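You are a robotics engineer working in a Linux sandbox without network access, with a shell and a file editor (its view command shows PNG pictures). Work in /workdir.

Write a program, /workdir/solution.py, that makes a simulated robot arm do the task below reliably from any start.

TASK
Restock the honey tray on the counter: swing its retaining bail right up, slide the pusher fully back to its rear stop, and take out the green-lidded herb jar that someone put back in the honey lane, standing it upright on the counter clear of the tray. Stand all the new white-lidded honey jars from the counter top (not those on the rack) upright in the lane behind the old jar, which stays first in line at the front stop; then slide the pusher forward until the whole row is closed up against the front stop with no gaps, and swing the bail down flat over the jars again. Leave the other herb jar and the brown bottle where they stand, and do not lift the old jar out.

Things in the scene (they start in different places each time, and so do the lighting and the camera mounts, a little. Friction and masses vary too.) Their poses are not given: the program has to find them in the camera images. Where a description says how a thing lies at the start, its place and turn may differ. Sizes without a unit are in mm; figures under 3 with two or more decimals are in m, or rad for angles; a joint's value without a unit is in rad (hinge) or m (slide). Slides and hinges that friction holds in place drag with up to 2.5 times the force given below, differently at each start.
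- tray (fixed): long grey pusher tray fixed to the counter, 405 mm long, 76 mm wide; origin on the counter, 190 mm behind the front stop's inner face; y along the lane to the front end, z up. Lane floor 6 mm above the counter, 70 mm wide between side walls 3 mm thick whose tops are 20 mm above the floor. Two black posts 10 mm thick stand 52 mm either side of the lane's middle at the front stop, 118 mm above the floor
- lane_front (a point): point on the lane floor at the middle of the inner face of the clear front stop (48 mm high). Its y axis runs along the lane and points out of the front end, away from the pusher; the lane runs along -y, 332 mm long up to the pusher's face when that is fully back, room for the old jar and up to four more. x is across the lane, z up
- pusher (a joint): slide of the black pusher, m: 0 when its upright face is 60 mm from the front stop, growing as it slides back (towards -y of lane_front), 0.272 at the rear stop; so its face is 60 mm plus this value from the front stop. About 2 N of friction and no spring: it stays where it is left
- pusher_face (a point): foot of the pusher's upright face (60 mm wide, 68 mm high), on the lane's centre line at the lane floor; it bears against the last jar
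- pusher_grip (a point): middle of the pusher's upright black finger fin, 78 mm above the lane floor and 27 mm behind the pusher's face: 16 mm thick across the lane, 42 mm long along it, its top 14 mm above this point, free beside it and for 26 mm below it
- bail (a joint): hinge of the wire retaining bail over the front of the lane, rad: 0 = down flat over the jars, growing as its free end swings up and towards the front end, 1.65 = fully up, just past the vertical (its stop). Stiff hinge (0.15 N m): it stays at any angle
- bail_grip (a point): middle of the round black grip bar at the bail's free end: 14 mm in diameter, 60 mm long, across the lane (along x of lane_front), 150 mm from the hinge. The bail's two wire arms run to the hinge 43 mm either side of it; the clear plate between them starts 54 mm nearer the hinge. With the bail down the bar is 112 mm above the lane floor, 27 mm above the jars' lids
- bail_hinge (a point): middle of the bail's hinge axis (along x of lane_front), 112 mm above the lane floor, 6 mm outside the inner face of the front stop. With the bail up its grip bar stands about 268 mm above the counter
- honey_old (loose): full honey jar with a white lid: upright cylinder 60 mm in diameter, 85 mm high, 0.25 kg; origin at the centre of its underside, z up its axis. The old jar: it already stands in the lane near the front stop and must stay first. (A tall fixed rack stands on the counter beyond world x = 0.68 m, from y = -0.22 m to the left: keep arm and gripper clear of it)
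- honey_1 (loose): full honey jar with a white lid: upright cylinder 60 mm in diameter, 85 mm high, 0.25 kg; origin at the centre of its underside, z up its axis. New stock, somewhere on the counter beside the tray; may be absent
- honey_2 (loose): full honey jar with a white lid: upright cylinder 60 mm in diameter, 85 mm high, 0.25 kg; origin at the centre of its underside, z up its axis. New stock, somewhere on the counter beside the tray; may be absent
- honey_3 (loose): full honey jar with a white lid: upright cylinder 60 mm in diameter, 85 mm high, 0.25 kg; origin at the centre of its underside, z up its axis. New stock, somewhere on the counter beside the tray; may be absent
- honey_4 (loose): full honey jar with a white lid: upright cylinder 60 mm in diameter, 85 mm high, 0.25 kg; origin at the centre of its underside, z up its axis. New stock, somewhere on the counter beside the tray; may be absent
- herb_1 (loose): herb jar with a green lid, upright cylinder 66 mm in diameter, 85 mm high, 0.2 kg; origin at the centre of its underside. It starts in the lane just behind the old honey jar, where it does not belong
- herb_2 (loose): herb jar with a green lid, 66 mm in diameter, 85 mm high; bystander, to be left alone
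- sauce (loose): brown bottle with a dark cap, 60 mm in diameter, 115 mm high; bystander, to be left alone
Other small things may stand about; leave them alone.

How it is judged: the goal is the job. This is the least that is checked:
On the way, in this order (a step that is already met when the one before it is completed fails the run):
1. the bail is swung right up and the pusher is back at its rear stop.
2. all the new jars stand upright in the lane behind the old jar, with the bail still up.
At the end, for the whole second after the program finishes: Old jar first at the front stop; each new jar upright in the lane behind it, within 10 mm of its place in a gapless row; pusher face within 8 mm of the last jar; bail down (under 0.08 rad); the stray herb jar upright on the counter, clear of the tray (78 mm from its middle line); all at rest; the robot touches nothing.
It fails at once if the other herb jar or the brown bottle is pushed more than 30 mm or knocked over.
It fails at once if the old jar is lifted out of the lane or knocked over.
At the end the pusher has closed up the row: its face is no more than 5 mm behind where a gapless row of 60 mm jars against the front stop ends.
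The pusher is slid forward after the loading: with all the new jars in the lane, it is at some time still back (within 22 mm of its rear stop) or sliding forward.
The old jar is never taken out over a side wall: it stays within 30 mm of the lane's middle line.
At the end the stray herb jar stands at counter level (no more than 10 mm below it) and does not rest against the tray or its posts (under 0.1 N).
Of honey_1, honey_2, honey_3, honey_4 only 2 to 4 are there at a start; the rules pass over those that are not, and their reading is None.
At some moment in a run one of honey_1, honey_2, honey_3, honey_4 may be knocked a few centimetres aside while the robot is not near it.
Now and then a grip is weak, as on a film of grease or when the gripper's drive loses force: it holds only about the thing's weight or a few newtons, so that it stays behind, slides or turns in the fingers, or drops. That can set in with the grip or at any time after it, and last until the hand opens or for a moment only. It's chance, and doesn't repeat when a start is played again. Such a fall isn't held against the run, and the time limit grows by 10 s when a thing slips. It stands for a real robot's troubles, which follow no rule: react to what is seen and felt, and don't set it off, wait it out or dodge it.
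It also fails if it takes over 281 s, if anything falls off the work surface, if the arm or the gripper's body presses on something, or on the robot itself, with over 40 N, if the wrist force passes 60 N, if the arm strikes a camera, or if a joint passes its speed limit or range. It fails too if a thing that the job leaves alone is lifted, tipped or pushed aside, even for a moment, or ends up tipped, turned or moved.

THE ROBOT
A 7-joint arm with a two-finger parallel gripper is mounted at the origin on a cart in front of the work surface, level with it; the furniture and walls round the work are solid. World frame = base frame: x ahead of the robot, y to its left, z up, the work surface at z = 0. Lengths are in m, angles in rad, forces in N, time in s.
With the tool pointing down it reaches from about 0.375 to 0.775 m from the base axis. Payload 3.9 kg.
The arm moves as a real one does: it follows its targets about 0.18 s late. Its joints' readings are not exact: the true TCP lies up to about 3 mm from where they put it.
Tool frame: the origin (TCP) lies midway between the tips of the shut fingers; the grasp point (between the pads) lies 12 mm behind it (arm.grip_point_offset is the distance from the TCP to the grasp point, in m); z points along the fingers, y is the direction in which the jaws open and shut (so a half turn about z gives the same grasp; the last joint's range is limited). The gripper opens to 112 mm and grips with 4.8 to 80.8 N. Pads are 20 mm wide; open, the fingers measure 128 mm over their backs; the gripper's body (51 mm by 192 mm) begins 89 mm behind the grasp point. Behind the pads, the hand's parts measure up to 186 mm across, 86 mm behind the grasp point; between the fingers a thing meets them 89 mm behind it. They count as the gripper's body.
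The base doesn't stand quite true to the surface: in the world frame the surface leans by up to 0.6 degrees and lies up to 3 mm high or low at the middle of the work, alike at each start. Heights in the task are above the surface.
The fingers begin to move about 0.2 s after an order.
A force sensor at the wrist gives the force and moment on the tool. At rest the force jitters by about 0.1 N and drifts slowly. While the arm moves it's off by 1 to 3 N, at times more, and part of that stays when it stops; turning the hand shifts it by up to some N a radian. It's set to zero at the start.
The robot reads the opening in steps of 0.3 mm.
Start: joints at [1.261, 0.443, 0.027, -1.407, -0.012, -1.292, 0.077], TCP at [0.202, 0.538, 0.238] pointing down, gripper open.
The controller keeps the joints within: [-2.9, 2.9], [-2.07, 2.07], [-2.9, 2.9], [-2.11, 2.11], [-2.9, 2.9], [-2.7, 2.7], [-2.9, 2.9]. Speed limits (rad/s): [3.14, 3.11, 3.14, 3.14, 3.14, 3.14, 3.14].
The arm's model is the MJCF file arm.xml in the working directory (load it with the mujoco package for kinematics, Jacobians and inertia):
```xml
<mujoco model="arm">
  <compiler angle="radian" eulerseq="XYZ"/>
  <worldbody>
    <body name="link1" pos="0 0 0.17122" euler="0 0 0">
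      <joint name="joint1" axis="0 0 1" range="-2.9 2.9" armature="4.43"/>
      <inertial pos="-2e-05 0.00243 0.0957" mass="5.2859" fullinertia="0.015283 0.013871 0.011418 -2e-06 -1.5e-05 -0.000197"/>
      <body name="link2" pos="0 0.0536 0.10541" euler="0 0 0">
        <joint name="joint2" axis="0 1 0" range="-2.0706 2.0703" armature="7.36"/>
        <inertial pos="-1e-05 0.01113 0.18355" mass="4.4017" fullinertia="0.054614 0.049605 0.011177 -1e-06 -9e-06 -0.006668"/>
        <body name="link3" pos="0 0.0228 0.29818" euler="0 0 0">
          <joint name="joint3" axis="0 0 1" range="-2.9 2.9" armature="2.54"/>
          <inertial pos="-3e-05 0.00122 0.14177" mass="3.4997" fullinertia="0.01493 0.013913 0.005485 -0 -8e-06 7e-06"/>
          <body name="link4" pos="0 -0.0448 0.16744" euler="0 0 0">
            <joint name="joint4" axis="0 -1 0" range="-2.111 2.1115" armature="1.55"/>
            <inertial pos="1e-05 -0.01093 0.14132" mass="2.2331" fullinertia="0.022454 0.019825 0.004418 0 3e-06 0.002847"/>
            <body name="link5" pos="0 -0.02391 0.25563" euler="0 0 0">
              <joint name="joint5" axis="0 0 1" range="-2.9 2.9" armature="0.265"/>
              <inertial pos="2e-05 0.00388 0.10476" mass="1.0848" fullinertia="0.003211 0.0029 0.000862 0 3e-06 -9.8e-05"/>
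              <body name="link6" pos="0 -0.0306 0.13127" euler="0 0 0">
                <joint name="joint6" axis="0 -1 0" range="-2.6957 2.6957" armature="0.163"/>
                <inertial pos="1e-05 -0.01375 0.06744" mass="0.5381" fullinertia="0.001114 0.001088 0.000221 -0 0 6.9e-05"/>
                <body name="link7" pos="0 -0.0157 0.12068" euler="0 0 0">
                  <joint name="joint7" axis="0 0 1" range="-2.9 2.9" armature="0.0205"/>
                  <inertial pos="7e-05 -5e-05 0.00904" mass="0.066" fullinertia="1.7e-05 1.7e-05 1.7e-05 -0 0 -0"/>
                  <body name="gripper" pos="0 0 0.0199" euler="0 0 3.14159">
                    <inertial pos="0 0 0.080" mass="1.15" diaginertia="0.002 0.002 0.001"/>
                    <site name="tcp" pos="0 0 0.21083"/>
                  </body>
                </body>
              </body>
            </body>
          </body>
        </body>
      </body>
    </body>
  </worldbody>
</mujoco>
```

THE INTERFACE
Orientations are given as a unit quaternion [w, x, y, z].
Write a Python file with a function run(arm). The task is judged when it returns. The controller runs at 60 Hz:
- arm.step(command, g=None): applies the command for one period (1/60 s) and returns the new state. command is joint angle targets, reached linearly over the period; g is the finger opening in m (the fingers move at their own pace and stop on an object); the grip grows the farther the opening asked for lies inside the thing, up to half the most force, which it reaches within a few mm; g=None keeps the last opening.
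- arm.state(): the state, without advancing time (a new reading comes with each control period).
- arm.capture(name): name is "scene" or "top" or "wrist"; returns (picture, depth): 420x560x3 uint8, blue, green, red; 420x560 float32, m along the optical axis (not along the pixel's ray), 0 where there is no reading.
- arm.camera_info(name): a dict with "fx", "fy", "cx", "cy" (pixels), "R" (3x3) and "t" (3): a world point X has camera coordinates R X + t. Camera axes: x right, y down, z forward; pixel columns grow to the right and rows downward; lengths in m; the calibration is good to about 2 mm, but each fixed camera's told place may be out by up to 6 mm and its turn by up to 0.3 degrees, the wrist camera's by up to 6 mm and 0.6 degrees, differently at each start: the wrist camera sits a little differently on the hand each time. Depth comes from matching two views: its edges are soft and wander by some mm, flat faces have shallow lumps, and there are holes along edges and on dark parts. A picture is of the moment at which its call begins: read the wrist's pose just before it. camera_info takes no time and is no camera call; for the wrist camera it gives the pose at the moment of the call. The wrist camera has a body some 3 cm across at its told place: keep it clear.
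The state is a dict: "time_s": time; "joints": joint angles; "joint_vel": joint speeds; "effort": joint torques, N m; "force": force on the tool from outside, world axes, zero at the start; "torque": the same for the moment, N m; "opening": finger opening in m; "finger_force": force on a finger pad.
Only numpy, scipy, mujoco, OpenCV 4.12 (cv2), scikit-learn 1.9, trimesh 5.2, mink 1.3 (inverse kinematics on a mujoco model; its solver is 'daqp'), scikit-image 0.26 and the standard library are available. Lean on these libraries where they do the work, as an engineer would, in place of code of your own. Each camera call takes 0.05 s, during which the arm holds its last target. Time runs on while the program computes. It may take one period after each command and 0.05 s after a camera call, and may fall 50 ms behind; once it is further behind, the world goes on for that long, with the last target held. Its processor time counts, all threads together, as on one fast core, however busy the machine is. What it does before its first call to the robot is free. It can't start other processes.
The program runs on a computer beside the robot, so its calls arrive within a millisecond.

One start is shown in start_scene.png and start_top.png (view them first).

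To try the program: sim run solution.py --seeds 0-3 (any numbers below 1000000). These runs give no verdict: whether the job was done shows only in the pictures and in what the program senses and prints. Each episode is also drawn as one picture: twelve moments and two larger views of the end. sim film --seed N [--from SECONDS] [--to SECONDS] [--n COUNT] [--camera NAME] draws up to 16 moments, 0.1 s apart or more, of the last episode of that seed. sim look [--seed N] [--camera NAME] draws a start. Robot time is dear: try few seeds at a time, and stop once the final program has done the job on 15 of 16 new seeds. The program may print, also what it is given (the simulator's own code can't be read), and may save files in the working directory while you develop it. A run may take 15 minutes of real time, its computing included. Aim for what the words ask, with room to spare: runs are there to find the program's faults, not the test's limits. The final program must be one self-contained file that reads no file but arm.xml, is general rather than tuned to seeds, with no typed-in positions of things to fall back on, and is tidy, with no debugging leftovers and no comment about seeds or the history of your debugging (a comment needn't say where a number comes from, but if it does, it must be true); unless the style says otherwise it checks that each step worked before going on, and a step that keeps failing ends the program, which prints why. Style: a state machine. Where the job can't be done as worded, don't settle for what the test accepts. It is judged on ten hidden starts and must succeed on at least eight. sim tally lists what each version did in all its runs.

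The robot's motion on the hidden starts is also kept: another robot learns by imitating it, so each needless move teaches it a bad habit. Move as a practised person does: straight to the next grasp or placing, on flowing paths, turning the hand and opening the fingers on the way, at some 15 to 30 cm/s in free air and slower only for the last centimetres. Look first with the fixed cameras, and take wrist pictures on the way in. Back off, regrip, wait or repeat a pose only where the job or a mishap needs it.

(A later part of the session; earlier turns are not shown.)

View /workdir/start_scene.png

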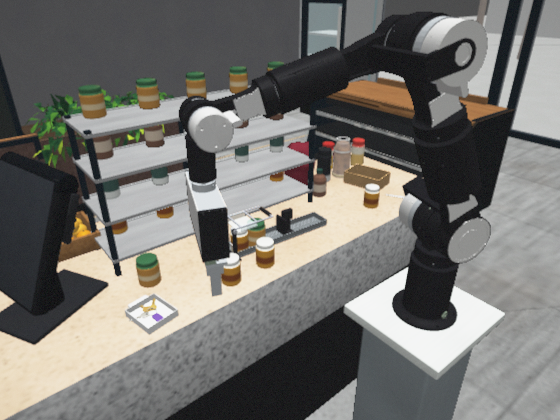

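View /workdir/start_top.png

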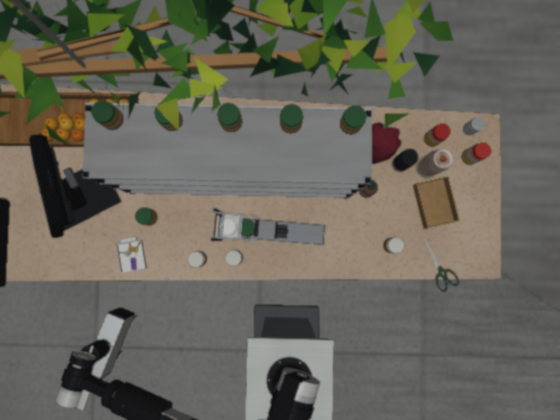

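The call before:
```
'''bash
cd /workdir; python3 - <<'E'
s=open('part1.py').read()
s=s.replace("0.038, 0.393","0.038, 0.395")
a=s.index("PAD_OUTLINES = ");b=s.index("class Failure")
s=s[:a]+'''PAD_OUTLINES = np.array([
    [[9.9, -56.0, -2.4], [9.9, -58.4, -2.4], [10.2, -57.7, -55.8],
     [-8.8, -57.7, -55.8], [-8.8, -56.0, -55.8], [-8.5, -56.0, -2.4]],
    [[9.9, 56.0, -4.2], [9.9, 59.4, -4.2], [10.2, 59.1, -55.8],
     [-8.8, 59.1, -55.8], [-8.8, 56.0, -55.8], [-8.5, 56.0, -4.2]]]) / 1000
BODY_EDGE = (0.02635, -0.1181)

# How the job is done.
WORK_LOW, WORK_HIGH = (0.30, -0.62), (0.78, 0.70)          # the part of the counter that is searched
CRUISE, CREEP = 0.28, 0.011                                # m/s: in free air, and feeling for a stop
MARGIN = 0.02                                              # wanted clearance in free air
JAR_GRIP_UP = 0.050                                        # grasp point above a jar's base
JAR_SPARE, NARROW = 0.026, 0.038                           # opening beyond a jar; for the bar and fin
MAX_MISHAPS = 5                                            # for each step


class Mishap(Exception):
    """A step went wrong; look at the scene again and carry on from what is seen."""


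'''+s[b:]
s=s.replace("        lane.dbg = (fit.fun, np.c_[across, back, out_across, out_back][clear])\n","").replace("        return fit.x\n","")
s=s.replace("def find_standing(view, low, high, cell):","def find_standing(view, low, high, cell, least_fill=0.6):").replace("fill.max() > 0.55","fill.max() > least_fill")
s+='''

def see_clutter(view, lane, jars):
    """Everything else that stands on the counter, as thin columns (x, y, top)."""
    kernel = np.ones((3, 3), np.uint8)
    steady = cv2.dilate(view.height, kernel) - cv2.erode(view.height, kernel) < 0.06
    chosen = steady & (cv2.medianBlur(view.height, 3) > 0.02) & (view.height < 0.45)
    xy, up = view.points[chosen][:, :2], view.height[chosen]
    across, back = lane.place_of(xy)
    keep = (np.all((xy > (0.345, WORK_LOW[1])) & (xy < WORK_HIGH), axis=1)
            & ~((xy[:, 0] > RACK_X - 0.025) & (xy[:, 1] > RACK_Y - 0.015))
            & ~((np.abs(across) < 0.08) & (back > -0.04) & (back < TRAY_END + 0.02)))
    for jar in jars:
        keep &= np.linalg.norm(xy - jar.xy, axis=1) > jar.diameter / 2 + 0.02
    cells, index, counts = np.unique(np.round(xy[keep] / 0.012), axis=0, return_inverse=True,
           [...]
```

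View /workdir/a.png

```text
  slope = (y_hi - y_lo) / (x_hi - x_lo)[:, None]
Traceback (most recent call last):
  File "/workdir/t2.py", line 29, in <module>
    try:r.survey=r.decide;r.run()
                          ~~~~~^^
  File "/workdir/solution.py", line 762, in run
    state = state()
  File "/workdir/solution.py", line 1116, in raise_bail
    return self.swing_bail(BAIL_UP)
           ~~~~~~~~~~~~~~~^^^^^^^^^
  File "/workdir/solution.py", line 1096, in swing_bail
    if not self.take_bar():
           ~~~~~~~~~~~~~^^
  File "/workdir/solution.py", line 1075, in take_bar
    if not self.approach(goal, 0.06, NARROW, lambda: self.in_wrist_view(goal[:3], 0.04, 0.15), look):
           ~~~~~~~~~~~~~^^^^^^^^^^^^^^^^^^^^^^^^^^^^^^^^^^^^^^^^^^^^^^^^^^^^^^^^^^^^^^^^^^^^^^^^^^^^
  File "/workdir/t2.py", line 17, in approach
    s.travel(goal-np.r_[depth*hand_rotation(goal)[:,2],0,0],goal,opening);return True
    ~~~~~~~~^^^^^^^^^^^^^^^^^^^^^^^^^^^^^^^^^^^^^^^^^^^^^^^^^^^^^^^^^^^^^
  File "/workdir/solution.py", line 905, in travel
    poses = timed(self.route(door, goal, opening), creep=creep)
  File "/workdir/solution.py", line 631, in timed
    progress = np.interp(np.arange(-2 * DT, times[-1] + 5 * DT, DT), times, s)
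                         ~~~~~~~~~^^^^^^^^^^^^^^^^^^^^^^^^^^^^^^^^^
ValueError: arange: cannot compute length
```

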